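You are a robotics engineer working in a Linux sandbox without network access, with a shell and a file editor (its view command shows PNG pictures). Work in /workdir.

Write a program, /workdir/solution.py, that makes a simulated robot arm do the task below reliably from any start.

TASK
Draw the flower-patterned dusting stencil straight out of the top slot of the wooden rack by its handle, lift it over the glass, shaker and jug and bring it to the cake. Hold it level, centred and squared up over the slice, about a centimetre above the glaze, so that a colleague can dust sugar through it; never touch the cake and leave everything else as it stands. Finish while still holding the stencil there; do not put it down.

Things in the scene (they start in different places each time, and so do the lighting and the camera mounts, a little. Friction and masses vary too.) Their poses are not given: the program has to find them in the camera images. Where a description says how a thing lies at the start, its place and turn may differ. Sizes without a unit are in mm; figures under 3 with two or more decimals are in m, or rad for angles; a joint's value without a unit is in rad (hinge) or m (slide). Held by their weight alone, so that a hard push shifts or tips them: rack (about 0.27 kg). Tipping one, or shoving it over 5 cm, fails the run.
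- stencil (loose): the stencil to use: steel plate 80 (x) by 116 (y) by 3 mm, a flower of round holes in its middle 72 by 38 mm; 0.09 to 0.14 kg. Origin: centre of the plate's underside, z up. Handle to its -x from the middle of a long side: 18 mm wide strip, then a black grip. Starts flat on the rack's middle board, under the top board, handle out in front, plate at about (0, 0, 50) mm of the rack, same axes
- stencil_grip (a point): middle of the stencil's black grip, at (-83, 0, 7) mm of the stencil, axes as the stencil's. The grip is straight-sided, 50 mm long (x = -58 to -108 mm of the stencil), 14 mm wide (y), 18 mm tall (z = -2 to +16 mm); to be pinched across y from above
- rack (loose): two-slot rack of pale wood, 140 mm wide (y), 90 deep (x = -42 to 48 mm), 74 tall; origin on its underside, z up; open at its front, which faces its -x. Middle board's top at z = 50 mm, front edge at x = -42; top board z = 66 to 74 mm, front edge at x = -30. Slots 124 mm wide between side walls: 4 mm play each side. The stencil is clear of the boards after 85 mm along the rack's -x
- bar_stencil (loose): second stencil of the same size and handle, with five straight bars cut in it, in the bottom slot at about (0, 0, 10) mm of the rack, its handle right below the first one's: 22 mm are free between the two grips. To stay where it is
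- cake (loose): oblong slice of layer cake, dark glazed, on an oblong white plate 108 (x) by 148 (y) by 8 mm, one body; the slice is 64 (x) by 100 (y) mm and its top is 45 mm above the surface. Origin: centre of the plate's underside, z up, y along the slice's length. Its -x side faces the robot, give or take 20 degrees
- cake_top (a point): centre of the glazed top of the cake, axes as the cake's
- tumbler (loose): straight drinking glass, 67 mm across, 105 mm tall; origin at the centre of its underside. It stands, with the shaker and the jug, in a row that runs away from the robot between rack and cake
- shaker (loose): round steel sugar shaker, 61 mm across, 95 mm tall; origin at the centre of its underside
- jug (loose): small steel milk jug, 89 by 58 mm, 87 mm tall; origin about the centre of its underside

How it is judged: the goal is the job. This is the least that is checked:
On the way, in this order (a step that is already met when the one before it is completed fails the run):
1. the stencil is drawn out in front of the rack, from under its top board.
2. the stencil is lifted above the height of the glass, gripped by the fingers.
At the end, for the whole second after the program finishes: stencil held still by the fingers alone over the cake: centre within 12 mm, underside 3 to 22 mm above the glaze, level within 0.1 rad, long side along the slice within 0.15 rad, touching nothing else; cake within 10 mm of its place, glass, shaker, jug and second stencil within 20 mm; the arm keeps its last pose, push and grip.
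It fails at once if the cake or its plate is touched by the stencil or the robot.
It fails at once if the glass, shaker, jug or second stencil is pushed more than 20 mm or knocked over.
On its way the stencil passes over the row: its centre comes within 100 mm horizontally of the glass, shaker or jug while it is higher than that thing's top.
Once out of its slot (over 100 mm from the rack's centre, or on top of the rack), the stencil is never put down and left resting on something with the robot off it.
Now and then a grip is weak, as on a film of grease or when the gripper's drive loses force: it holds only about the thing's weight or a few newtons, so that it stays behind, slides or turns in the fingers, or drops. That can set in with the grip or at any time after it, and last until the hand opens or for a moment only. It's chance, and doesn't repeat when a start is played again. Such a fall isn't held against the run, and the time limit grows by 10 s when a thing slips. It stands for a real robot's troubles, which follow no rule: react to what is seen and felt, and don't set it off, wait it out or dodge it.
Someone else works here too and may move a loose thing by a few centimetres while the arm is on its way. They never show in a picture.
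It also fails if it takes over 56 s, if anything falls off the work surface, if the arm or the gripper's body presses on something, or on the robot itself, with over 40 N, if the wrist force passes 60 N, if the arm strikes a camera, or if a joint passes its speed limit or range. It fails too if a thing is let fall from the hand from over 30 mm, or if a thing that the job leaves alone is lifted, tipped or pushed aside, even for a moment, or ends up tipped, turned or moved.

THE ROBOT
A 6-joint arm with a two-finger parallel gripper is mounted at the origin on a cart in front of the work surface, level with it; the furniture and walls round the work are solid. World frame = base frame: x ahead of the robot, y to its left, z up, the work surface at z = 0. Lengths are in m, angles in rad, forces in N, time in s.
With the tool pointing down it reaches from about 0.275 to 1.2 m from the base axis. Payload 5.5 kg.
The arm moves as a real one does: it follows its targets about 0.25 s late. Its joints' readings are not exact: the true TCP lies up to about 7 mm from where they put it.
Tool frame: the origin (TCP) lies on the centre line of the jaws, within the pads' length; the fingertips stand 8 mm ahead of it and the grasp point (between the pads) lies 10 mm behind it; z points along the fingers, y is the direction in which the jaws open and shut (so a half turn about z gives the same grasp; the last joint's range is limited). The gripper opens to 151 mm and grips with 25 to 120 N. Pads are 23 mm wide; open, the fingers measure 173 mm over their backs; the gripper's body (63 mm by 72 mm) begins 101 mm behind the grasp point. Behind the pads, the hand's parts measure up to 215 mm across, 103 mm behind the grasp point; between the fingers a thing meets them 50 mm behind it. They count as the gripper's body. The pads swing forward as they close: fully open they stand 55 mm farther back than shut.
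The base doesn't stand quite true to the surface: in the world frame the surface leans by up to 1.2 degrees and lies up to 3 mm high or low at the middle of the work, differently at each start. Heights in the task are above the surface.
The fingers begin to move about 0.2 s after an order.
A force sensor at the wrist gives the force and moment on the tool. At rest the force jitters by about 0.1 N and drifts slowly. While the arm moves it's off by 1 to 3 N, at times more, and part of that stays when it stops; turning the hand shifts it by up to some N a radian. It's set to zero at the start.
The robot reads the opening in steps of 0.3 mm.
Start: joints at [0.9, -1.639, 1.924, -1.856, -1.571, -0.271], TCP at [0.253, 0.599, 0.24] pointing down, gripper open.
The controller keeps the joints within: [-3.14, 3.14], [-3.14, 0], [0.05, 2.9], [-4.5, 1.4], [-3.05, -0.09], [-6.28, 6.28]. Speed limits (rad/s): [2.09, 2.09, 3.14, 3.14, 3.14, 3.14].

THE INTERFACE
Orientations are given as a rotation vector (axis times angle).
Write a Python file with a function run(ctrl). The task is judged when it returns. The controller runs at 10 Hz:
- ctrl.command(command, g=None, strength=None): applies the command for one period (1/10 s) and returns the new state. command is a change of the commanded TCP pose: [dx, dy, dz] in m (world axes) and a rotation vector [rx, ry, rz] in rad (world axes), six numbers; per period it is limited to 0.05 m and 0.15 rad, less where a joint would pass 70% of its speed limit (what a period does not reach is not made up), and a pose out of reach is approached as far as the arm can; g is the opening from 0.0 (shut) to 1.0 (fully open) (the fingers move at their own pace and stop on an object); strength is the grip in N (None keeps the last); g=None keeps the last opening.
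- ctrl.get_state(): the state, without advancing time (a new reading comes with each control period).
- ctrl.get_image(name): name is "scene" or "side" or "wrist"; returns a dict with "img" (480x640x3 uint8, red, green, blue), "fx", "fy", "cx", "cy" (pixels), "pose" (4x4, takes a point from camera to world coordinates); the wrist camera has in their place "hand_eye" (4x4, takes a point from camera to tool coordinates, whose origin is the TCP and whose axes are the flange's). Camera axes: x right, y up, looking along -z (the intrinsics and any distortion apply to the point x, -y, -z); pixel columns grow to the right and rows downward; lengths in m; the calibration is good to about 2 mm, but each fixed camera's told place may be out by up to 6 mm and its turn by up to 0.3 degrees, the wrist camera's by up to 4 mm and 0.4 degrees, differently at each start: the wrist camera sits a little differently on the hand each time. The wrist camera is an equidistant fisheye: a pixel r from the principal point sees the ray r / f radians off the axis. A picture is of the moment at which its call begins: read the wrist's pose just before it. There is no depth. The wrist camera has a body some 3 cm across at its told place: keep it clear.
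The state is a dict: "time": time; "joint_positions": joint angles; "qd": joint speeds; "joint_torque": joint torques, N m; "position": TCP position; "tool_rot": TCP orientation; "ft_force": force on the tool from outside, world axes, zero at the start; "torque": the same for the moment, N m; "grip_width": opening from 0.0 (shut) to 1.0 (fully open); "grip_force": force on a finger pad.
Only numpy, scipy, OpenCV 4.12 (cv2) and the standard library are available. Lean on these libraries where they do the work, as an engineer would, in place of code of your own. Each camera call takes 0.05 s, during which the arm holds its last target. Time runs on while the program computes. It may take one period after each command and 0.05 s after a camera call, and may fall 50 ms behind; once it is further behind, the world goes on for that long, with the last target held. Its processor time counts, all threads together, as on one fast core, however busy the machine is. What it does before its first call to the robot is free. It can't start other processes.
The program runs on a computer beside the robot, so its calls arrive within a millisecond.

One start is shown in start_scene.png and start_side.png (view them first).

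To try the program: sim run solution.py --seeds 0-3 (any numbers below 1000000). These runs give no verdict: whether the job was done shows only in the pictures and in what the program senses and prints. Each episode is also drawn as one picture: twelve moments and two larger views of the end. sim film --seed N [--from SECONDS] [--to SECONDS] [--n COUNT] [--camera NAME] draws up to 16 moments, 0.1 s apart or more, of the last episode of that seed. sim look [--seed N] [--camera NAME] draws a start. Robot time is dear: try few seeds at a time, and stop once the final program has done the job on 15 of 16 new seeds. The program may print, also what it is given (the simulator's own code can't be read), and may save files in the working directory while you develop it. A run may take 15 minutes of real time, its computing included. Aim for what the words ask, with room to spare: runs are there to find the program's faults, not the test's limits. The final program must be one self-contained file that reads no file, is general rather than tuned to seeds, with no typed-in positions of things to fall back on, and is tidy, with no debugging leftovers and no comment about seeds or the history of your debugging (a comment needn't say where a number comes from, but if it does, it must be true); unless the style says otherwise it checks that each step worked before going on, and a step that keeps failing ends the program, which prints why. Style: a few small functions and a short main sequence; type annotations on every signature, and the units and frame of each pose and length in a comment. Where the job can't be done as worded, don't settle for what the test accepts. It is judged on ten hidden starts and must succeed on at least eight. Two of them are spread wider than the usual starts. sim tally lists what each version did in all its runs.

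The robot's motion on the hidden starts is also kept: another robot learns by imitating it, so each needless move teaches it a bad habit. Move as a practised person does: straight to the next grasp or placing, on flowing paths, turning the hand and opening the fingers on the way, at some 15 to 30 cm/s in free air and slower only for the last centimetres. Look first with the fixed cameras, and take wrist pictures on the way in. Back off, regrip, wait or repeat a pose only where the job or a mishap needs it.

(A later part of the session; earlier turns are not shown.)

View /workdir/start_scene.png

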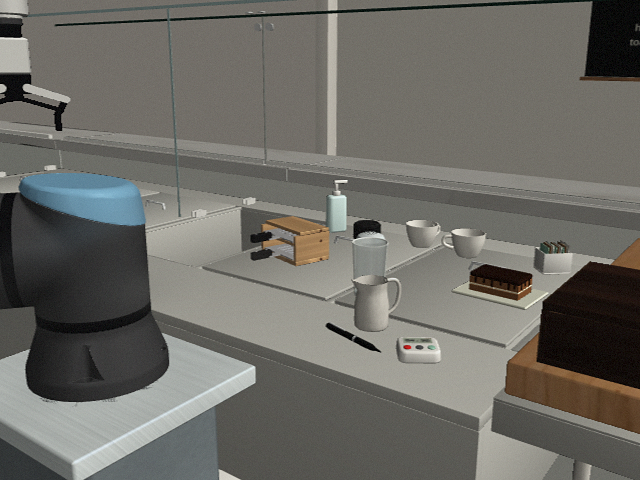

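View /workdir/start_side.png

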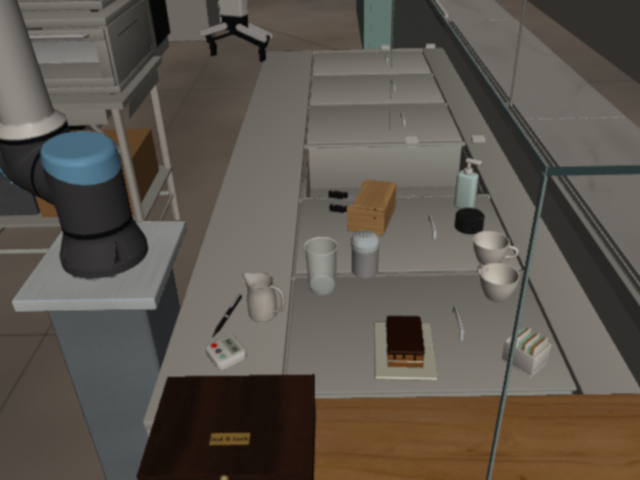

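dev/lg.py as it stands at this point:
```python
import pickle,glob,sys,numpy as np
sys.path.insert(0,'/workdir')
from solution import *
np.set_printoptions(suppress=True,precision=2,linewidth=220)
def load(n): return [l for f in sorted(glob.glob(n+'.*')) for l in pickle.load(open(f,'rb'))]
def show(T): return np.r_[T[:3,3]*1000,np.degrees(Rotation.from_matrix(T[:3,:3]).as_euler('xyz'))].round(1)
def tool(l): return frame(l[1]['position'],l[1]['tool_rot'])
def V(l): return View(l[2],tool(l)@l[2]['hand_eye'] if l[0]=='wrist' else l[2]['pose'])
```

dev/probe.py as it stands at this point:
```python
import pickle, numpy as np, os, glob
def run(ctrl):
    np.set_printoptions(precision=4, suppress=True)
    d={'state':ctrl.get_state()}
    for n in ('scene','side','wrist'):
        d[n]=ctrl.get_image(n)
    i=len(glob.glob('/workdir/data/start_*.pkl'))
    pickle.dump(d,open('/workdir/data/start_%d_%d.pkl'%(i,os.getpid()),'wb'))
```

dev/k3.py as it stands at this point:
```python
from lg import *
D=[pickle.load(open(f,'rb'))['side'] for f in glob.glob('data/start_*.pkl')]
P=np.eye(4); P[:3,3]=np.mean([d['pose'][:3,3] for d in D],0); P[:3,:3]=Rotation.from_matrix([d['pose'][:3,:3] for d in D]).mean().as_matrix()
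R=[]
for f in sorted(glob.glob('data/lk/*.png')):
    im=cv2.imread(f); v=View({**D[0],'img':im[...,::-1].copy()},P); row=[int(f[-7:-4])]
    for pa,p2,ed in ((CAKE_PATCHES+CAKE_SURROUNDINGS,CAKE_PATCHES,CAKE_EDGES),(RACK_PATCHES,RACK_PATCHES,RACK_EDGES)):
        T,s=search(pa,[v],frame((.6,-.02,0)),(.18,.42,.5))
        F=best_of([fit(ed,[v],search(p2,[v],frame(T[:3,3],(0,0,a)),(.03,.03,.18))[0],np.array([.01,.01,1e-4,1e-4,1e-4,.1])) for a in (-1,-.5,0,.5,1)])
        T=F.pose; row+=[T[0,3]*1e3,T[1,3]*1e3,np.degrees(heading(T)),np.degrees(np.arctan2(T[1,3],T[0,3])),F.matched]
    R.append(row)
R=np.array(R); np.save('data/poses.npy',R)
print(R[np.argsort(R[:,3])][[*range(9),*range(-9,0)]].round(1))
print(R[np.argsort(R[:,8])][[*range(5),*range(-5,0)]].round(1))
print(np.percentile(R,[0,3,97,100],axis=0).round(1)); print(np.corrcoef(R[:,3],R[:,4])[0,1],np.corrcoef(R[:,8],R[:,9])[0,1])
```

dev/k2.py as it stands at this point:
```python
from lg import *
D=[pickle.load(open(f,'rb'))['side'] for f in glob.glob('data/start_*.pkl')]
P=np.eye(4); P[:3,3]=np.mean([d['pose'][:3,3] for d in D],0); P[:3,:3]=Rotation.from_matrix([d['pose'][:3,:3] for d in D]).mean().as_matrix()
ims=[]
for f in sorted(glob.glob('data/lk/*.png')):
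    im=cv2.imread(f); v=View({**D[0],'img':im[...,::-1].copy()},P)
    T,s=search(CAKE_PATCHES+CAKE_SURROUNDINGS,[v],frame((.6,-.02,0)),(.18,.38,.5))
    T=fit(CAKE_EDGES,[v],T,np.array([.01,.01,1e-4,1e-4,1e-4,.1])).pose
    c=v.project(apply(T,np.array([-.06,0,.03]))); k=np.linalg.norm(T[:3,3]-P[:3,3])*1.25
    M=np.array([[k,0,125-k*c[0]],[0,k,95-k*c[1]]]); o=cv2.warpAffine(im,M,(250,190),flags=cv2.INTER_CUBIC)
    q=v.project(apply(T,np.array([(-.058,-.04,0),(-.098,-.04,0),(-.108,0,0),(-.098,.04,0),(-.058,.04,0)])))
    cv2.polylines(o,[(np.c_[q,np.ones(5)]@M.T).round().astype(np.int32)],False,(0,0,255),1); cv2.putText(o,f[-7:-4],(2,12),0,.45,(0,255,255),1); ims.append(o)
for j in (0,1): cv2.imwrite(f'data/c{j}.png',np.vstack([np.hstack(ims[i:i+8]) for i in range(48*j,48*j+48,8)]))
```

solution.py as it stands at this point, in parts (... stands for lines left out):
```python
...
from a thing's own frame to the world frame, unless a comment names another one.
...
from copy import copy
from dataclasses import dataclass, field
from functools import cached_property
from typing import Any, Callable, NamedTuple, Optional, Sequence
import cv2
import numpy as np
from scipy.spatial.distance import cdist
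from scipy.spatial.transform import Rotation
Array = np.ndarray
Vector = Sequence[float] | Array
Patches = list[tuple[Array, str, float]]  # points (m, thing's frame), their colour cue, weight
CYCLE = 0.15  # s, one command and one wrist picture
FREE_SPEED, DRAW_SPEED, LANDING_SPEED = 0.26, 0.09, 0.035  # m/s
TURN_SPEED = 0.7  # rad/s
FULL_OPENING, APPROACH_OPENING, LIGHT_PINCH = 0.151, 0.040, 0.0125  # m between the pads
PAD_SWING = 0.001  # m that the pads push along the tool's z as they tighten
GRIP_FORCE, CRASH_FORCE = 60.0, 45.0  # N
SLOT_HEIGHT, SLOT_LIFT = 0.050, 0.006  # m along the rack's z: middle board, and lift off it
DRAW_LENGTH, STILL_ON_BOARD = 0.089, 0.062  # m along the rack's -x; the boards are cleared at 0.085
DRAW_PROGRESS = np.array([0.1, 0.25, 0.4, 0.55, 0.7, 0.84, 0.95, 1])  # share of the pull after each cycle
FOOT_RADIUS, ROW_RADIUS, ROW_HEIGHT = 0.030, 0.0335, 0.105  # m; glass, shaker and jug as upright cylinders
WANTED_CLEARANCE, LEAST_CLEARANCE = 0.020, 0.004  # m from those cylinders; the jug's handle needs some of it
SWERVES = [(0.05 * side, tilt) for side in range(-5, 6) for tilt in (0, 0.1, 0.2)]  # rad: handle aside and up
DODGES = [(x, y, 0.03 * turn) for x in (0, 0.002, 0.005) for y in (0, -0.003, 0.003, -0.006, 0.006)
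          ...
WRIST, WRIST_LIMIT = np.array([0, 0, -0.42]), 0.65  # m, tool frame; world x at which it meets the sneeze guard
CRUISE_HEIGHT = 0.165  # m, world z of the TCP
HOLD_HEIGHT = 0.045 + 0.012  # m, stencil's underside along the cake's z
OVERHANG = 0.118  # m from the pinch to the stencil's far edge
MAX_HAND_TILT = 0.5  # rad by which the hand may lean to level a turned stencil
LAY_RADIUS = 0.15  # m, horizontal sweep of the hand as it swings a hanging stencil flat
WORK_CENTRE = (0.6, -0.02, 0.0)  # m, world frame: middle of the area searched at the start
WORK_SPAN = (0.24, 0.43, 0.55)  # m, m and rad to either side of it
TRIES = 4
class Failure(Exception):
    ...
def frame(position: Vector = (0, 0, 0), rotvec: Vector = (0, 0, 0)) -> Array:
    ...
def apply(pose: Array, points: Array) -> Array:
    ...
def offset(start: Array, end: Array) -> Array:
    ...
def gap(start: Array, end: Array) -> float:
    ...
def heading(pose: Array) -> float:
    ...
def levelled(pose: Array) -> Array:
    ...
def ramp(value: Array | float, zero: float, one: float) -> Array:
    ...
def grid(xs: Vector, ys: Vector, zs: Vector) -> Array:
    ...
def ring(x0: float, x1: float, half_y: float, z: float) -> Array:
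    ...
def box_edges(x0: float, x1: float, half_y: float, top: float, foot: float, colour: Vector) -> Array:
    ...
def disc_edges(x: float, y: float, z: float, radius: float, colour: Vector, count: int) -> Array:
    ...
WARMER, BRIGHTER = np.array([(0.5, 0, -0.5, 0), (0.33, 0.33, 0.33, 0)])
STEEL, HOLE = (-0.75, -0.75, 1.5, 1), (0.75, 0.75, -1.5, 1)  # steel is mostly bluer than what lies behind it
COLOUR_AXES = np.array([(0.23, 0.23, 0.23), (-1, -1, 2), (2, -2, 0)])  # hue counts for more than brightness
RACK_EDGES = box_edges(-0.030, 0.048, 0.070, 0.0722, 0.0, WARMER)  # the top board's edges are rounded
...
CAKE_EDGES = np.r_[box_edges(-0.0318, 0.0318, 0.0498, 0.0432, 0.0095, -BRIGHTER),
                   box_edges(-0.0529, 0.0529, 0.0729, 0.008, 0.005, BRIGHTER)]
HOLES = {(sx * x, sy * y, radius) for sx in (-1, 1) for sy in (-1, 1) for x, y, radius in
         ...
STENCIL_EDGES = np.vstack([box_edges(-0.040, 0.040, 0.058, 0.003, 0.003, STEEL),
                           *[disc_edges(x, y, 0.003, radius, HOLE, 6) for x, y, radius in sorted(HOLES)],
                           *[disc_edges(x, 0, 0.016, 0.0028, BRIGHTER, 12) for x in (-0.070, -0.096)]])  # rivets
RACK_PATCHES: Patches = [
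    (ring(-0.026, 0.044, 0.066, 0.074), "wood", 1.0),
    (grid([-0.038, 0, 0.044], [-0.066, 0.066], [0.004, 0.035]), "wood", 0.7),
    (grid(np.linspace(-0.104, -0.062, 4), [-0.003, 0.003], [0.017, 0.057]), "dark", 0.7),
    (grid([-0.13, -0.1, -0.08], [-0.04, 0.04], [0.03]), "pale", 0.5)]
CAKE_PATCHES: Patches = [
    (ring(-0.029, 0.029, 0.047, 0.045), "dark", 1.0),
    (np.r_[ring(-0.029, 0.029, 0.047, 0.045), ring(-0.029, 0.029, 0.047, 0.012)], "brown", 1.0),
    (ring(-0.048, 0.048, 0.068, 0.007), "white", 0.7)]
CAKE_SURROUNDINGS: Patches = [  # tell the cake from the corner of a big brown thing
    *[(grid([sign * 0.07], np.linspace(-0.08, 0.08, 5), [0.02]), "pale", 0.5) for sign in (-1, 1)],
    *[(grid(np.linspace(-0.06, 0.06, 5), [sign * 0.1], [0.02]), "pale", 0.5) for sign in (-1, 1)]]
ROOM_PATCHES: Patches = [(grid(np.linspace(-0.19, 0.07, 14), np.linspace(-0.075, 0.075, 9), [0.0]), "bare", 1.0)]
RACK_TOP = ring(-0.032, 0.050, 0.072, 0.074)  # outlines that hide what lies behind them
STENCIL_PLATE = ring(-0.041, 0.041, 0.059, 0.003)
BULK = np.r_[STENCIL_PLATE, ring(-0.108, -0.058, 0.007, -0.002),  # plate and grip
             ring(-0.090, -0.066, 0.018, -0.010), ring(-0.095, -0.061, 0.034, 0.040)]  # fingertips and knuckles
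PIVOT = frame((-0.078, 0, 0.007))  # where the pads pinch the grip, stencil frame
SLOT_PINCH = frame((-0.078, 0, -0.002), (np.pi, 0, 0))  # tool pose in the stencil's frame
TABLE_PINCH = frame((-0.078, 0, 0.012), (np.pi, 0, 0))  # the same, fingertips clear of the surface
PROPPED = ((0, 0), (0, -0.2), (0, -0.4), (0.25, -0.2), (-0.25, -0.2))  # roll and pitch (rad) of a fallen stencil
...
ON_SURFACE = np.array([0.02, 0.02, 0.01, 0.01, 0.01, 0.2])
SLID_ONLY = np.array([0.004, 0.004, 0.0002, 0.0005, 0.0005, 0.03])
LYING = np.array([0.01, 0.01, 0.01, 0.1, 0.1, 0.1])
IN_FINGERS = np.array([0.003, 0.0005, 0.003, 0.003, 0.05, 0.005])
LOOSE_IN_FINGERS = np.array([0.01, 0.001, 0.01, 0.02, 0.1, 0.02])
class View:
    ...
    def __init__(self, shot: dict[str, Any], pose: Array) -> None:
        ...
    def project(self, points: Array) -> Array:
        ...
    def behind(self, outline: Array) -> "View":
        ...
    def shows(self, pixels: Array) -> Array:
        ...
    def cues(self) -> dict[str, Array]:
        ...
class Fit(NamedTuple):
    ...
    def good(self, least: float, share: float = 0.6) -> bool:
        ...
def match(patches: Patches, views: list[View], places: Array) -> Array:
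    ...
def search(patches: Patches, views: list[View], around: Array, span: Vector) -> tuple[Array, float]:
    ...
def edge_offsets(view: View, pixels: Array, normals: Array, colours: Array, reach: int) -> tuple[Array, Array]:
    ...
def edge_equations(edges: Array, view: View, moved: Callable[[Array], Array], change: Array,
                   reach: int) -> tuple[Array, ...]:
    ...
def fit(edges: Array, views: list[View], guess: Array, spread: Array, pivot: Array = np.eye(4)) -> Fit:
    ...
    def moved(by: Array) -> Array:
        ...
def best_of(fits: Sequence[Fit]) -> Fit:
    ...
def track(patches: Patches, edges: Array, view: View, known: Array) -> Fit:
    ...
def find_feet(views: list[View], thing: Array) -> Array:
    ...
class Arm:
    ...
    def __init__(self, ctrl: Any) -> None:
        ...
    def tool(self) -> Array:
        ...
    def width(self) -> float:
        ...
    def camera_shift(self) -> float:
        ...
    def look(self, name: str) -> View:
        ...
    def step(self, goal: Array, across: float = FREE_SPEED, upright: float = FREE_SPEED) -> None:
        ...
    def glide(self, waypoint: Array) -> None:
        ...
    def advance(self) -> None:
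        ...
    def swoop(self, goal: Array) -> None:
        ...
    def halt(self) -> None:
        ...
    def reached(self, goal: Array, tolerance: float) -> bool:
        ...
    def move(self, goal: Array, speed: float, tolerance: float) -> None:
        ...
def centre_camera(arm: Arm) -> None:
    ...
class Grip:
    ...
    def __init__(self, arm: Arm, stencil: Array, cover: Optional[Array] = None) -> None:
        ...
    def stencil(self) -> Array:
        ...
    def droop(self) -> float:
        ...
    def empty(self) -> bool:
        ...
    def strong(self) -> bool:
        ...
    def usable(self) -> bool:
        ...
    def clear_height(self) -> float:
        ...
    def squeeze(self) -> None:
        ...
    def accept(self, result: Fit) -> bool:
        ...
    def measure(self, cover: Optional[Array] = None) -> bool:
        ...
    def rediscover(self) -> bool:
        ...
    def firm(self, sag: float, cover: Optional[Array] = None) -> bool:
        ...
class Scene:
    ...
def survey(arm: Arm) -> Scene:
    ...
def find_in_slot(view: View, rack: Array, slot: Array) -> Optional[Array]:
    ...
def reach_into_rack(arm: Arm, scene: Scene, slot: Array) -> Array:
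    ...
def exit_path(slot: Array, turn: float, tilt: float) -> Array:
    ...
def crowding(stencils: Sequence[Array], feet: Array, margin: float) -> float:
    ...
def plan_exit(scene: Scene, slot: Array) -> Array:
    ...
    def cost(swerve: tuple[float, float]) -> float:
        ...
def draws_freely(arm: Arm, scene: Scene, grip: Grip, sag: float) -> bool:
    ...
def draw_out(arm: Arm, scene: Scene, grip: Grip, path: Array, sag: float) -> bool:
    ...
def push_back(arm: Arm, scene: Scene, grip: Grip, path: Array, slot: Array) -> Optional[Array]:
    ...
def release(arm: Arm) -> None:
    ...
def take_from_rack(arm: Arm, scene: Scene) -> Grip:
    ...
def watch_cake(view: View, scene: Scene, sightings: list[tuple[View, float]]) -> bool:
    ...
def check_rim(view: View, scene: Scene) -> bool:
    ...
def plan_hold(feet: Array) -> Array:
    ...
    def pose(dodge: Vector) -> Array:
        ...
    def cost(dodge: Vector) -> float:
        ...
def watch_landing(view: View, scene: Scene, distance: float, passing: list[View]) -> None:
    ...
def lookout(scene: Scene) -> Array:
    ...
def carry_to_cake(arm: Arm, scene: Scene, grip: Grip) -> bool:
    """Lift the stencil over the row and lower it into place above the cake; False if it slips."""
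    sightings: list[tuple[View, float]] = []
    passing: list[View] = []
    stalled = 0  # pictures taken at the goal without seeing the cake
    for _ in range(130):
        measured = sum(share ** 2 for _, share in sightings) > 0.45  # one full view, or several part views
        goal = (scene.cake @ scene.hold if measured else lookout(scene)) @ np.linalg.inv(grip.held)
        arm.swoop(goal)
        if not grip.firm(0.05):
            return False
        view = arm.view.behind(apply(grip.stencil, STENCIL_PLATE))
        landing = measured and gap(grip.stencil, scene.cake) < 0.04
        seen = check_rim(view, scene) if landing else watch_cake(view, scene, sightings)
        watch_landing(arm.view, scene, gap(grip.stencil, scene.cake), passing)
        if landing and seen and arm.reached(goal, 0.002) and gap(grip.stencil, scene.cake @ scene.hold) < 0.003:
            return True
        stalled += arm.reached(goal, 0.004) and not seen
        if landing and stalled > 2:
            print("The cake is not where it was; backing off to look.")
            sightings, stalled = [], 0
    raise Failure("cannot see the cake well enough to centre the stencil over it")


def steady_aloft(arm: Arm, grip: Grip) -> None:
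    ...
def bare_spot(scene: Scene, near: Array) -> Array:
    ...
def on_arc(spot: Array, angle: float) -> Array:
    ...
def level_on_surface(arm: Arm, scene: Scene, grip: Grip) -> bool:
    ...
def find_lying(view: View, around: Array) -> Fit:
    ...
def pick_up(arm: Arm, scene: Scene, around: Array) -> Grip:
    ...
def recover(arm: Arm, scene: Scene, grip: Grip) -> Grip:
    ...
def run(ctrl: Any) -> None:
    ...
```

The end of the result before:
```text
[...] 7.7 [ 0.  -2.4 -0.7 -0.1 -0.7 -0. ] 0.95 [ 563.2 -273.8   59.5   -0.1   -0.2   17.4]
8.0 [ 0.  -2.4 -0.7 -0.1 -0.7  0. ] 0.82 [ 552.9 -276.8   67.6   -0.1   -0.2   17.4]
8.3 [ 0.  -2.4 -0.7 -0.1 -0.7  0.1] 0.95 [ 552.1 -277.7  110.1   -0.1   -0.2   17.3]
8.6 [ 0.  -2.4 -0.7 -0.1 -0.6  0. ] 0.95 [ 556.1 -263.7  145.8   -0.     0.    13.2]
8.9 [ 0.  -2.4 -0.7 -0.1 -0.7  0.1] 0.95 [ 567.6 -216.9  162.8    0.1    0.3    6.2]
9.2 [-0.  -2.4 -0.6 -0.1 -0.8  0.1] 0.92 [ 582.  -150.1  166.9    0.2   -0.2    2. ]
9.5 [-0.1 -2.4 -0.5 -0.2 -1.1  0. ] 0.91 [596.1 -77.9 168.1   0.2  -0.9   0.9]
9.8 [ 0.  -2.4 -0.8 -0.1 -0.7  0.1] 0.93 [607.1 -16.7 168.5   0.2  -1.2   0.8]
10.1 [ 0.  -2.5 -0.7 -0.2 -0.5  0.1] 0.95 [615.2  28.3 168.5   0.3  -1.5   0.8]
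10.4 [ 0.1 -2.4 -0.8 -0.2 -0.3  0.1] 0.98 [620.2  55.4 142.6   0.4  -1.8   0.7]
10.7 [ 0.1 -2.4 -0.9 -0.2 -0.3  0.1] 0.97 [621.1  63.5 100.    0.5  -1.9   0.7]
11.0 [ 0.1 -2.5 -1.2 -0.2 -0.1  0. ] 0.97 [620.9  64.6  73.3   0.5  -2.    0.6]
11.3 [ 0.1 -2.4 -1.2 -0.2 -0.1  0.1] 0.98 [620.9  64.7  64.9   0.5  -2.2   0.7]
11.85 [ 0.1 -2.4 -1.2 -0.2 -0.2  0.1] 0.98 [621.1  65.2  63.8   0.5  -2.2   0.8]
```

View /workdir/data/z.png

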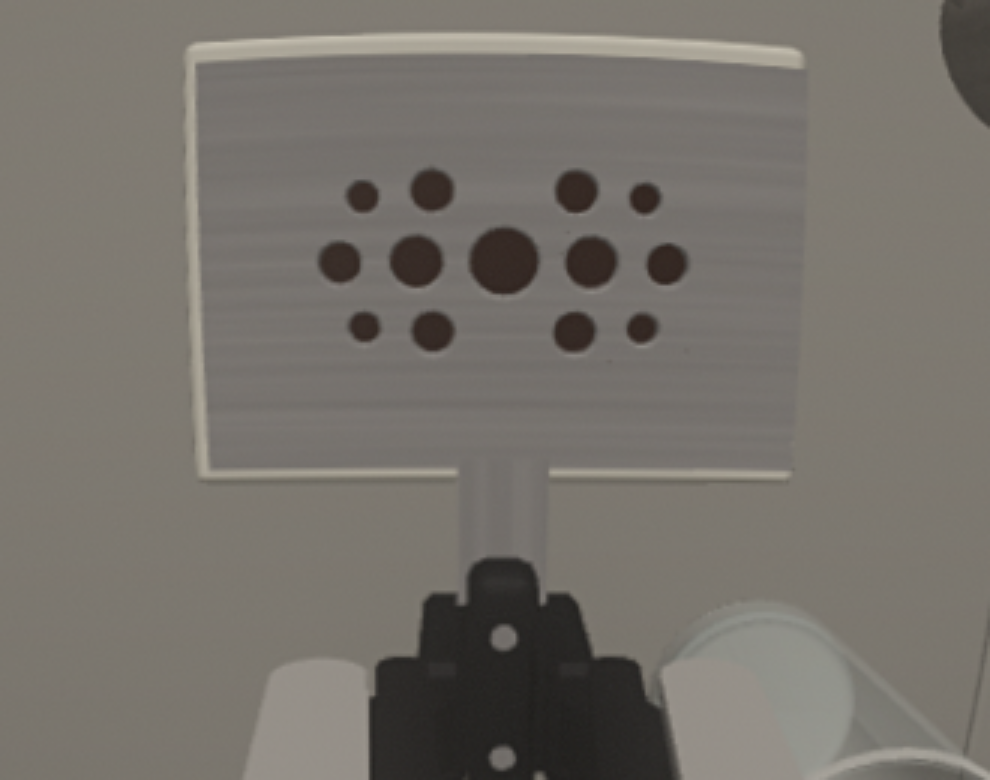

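```bash
cd /workdir && python3 - <<'E'
s=open('solution.py').read()
a="goal = (scene.cake @ scene.hold if measured else lookout(scene))"
assert a in s
s=s.replace(a,"goal = levelled(scene.cake @ scene.hold if measured else lookout(scene))")
open('solution.py','w').write(s)
E
awk 'length>120' solution.py; python3 -m pyflakes solution.py 2>&1 | head -3; wc -l solution.py; sed -n 1,52p solution.py; sed -n '/^@dataclass/,/^def find_in_slot/p;/^def exit_path/,/^def draws_freely/p;/^def plan_hold/,/^def steady_aloft/p' solution.py
```

```text
914 solution.py
"""Draw the flower stencil out of its rack and hold it level over the cake.

The fixed cameras find rack and cake roughly. A wrist picture after every
command refines them, finds what stands in front of the rack, and watches how
the stencil sits in the fingers.

Lengths are in m, angles in rad, times in s, forces in N. A pose is a 4x4 matrix
from a thing's own frame to the world frame, unless a comment names another one.
A place is (x, y, heading) on the work surface, in the world frame. A cover is an
outline, in world points, that hides part of the stencil from the wrist camera.
"""
from copy import copy
from dataclasses import dataclass, field
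from functools import cached_property
from typing import Any, Callable, NamedTuple, Optional, Sequence

import cv2
import numpy as np
from scipy.spatial.distance import cdist
from scipy.spatial.transform import Rotation

Array = np.ndarray
Vector = Sequence[float] | Array
Patches = list[tuple[Array, str, float]]  # points (m, thing's frame), their colour cue, weight

CYCLE = 0.15  # s, one command and one wrist picture
FREE_SPEED, DRAW_SPEED, LANDING_SPEED = 0.26, 0.09, 0.035  # m/s
TURN_SPEED = 0.7  # rad/s
FULL_OPENING, APPROACH_OPENING, LIGHT_PINCH = 0.151, 0.040, 0.0125  # m between the pads
PAD_SWING = 0.001  # m that the pads push along the tool's z as they tighten
GRIP_FORCE, CRASH_FORCE = 60.0, 45.0  # N
SLOT_HEIGHT, SLOT_LIFT = 0.050, 0.006  # m along the rack's z: middle board, and lift off it
DRAW_LENGTH, STILL_ON_BOARD = 0.089, 0.062  # m along the rack's -x; the boards are cleared at 0.085
DRAW_PROGRESS = np.array([0.1, 0.25, 0.4, 0.55, 0.7, 0.84, 0.95, 1])  # share of the pull after each cycle
FOOT_RADIUS, ROW_RADIUS, ROW_HEIGHT = 0.030, 0.0335, 0.105  # m; glass, shaker and jug as upright cylinders
WANTED_CLEARANCE, LEAST_CLEARANCE = 0.020, 0.004  # m from those cylinders; the jug's handle needs some of it
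SWERVES = [(0.05 * side, tilt) for side in range(-5, 6) for tilt in (0, 0.1, 0.2)]  # rad: handle aside and up
DODGES = [(x, y, 0.03 * turn) for x in (0, 0.002, 0.005) for y in (0, -0.003, 0.003, -0.006, 0.006)
          for turn in range(-3, 4)]  # m, m and rad by which the final hold may be off, cake frame
WRIST, WRIST_LIMIT = np.array([0, 0, -0.42]), 0.65  # m, tool frame; world x at which it meets the sneeze guard
CRUISE_HEIGHT = 0.165  # m, world z of the TCP
HOLD_HEIGHT = 0.045 + 0.012  # m, stencil's underside along the cake's z
OVERHANG = 0.118  # m from the pinch to the stencil's far edge
MAX_HAND_TILT = 0.5  # rad by which the hand may lean to level a turned stencil
LAY_RADIUS = 0.15  # m, horizontal sweep of the hand as it swings a hanging stencil flat
WORK_CENTRE = (0.6, -0.02, 0.0)  # m, world frame: middle of the area searched at the start
WORK_SPAN = (0.24, 0.43, 0.55)  # m, m and rad to either side of it
TRIES = 4


class Failure(Exception):
    """A step could not be done; the message says why."""
@dataclass
class Scene:
    """The latest poses of rack and cake, and pictures of their surroundings."""
    rack: Array
    cake: Array
    hold: Array  # where the stencil is to end, cake frame
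    overview: View  # the side camera's, of the start
    approach: list[View] = field(default_factory=list)  # the wrist camera's, on the way to the rack


def survey(arm: Arm) -> Scene:
    """Find rack and cake with the fixed cameras."""
    centre = frame(WORK_CENTRE)
    for _ in range(TRIES):
        views = [arm.look("side"), arm.look("scene")]
        rack, rack_score = search(RACK_PATCHES, views, centre, WORK_SPAN)
        cake, cake_score = search(CAKE_PATCHES + CAKE_SURROUNDINGS, views, centre, WORK_SPAN)
        if min(rack_score, cake_score) > 0.3:
            guesses = [search(CAKE_PATCHES, views, frame(cake[:3, 3], (0, 0, turn)), (0.03, 0.03, 0.18))[0]
                       for turn in (-0.6, 0, 0.6)]  # colours alone say little about the cake's heading
            outline = best_of([fit(CAKE_EDGES, [view], guess, ON_SURFACE) for guess in guesses for view in views])
            cake = frame(cake[:3, 3], (0, 0, heading(outline.pose)))
            return Scene(rack, cake, frame((0, 0, HOLD_HEIGHT)), views[0])
    raise Failure(f"cannot find the {'rack' if rack_score < cake_score else 'cake'}")


def find_in_slot(view: View, rack: Array, slot: Array) -> Optional[Array]:
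def exit_path(slot: Array, turn: float, tilt: float) -> Array:
    """Stencil poses, one to a cycle, from a pose in the slot to clear of the boards; all in the rack's frame.

    As the slot gives room, the handle swings aside by `turn` and up by `tilt` (rad). A tilt is then
    taken out again by raising the far edge.
    """
    length = DRAW_LENGTH + 0.015 * max(abs(turn), tilt)
    shares = 1 - (1 - DRAW_PROGRESS) * (1 + slot[0, 3] / length)
    stages = [(share * length, 0.0, share ** 2 * turn, share ** 2 * tilt) for share in shares]
    stages += [(length, 0.17 * share * tilt, turn, (1 - share) * tilt) for share in (0.2, 0.5, 0.8, 1) if tilt]
    mouth, far_edge = -0.042, 0.040  # m along the rack's x and the stencil's x
    return np.array([frame((mouth, 0, SLOT_HEIGHT + SLOT_LIFT + rise), (0, 0, yaw))
                     @ frame((far_edge - mouth - drawn, 0, 0), (0, pitch, 0)) @ frame((-far_edge, 0, 0))
                     for drawn, rise, yaw, pitch in stages])


def crowding(stencils: Sequence[Array], feet: Array, margin: float) -> float:
    """How far (m, summed over the things) stencil and fingers come inside a margin (m) round things on these feet.

    The stencil's poses and the feet are in the same upright frame.
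    """
    points = np.vstack([apply(pose, BULK) for pose in stencils])
    room = np.maximum(cdist(points[:, :2], feet[:, :2]) - ROW_RADIUS, points[:, 2:] - ROW_HEIGHT).min(0)
    return float(np.clip(margin - room, 0, None).sum())


def plan_exit(scene: Scene, slot: Array) -> Array:
    """Tool poses of the pull: straight, or with a swerve if the glass, shaker or jug stands close to its way."""
    feet = find_feet(scene.approach[-12::2], scene.rack)

    def cost(swerve: tuple[float, float]) -> float:
        path = exit_path(slot, *swerve)
        risk = crowding(path, feet, WANTED_CLEARANCE) + 3 * crowding(path, feet, LEAST_CLEARANCE)
        return float(np.linalg.norm([risk, *np.multiply((0.08, 0.06), swerve)]))

    swerve = min(SWERVES, key=cost) if len(feet) else (0, 0)
    if any(swerve):
        print("Something stands close in front of the rack; easing the stencil past it.")
    return scene.rack @ exit_path(slot, *swerve) @ SLOT_PINCH


def draws_freely(arm: Arm, scene: Scene, grip: Grip, sag: float) -> bool:
def plan_hold(feet: Array) -> Array:
    """Stencil pose over the cake, centred unless the hand would touch a thing on these feet; all cake frame."""
    def pose(dodge: Vector) -> Array:
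        return frame((*dodge[:2], HOLD_HEIGHT), (0, 0, dodge[2]))

    def cost(dodge: Vector) -> float:
        risk = 10 * crowding([pose(dodge)], feet, LEAST_CLEARANCE)
        return risk + float(np.linalg.norm(np.multiply((1, 1, 0.08), dodge)))

    dodge = min(DODGES, key=cost)
    if any(dodge):
        print("Something stands close to the cake; holding the stencil slightly aside to keep off it.")
    return pose(dodge)


def watch_landing(view: View, scene: Scene, distance: float, passing: list[View]) -> None:
    """Keep well-spaced views while the stencil's distance (m) from the cake shrinks, then plan the hold from them."""
    if distance < 0.12:
        if len(passing) > 3:
            scene.hold = plan_hold(find_feet(passing, scene.cake))
        passing.clear()
    elif distance < 0.3 and (not passing or gap(view.pose, passing[-1].pose) > 0.015):
        passing.append(view)


def lookout(scene: Scene) -> Array:
    """Stencil pose on the way from the rack, high and short of the cake, from which the cake is in view."""
    way_back = apply(scene.rack, np.array([-DRAW_LENGTH, 0, 0]))[:2] - scene.cake[:2, 3]
    return frame((*(0.14 * way_back / np.linalg.norm(way_back)), CRUISE_HEIGHT - 0.005)) @ scene.cake


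def carry_to_cake(arm: Arm, scene: Scene, grip: Grip) -> bool:
    """Lift the stencil over the row and lower it into place above the cake; False if it slips."""
    sightings: list[tuple[View, float]] = []
    passing: list[View] = []
    stalled = 0  # pictures taken at the goal without seeing the cake
    for _ in range(130):
        measured = sum(share ** 2 for _, share in sightings) > 0.45  # one full view, or several part views
        goal = levelled(scene.cake @ scene.hold if measured else lookout(scene)) @ np.linalg.inv(grip.held)
        arm.swoop(goal)
        if not grip.firm(0.05):
            return False
        view = arm.view.behind(apply(grip.stencil, STENCIL_PLATE))
        landing = measured and gap(grip.stencil, scene.cake) < 0.04
        seen = check_rim(view, scene) if landing else watch_cake(view, scene, sightings)
        watch_landing(arm.view, scene, gap(grip.stencil, scene.cake), passing)
        if landing and seen and arm.reached(goal, 0.002) and gap(grip.stencil, scene.cake @ scene.hold) < 0.003:
            return True
        stalled += arm.reached(goal, 0.004) and not seen
        if landing and stalled > 2:
            print("The cake is not where it was; backing off to look.")
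            sightings, stalled = [], 0
    raise Failure("cannot see the cake well enough to centre the stencil over it")


def steady_aloft(arm: Arm, grip: Grip) -> None:
```

```bash
cd /workdir && cat > dev/row.py <<'E'
from lg import *
D=[pickle.load(open(f,'rb'))['side'] for f in glob.glob('data/start_*.pkl')]
P=np.eye(4); P[:3,3]=np.mean([d['pose'][:3,3] for d in D],0); P[:3,:3]=Rotation.from_matrix([d['pose'][:3,:3] for d in D]).mean().as_matrix()
R=np.load('data/poses.npy'); xs=np.arange(.28,.84,.002); ys=np.arange(.42,-.46,-.002); ims=[]
for r in R:
    im=cv2.imread(glob.glob('data/lk/*%d.png'%r[0])[0]); v=View({**D[0],'img':im[...,::-1].copy()},P)
    o=cv2.remap(im,v.project(grid(xs,ys,[0.])).reshape(len(ys),len(xs),2).astype(np.float32),None,cv2.INTER_CUBIC); o=cv2.convertScaleAbs(o,alpha=150/np.median(o))
    a=r[6:8]/1e3-.089*np.array([np.cos(np.radians(r[8])),np.sin(np.radians(r[8]))]); b=r[1:3]/1e3; b=b+(a-b)/np.linalg.norm(a-b)*.02
    f=lambda p:(int((p[0]-.28)/.002),int((.42-p[1])/.002))
    m=cv2.line(np.zeros(o.shape[:2],np.uint8),f(a),f(b),255,100); cv2.drawContours(o,cv2.findContours(m,0,1)[0],-1,(0,0,255),1)
    c=int((.42-(a[1]+b[1])/2)/.002); o=o[max(c-125,0):max(c-125,0)+220]; o=cv2.resize(o,(246,193))
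    ims.append(cv2.putText(o,'%d'%r[0],(2,12),0,.45,(0,255,255),1))
for j in (0,1): cv2.imwrite(f'data/c{j}.png',np.vstack([np.hstack(ims[i:i+8]) for i in range(48*j,48*j+48,8)]))
E
python3 dev/row.py
```

View /workdir/data/c0.png

View /workdir/data/c1.png

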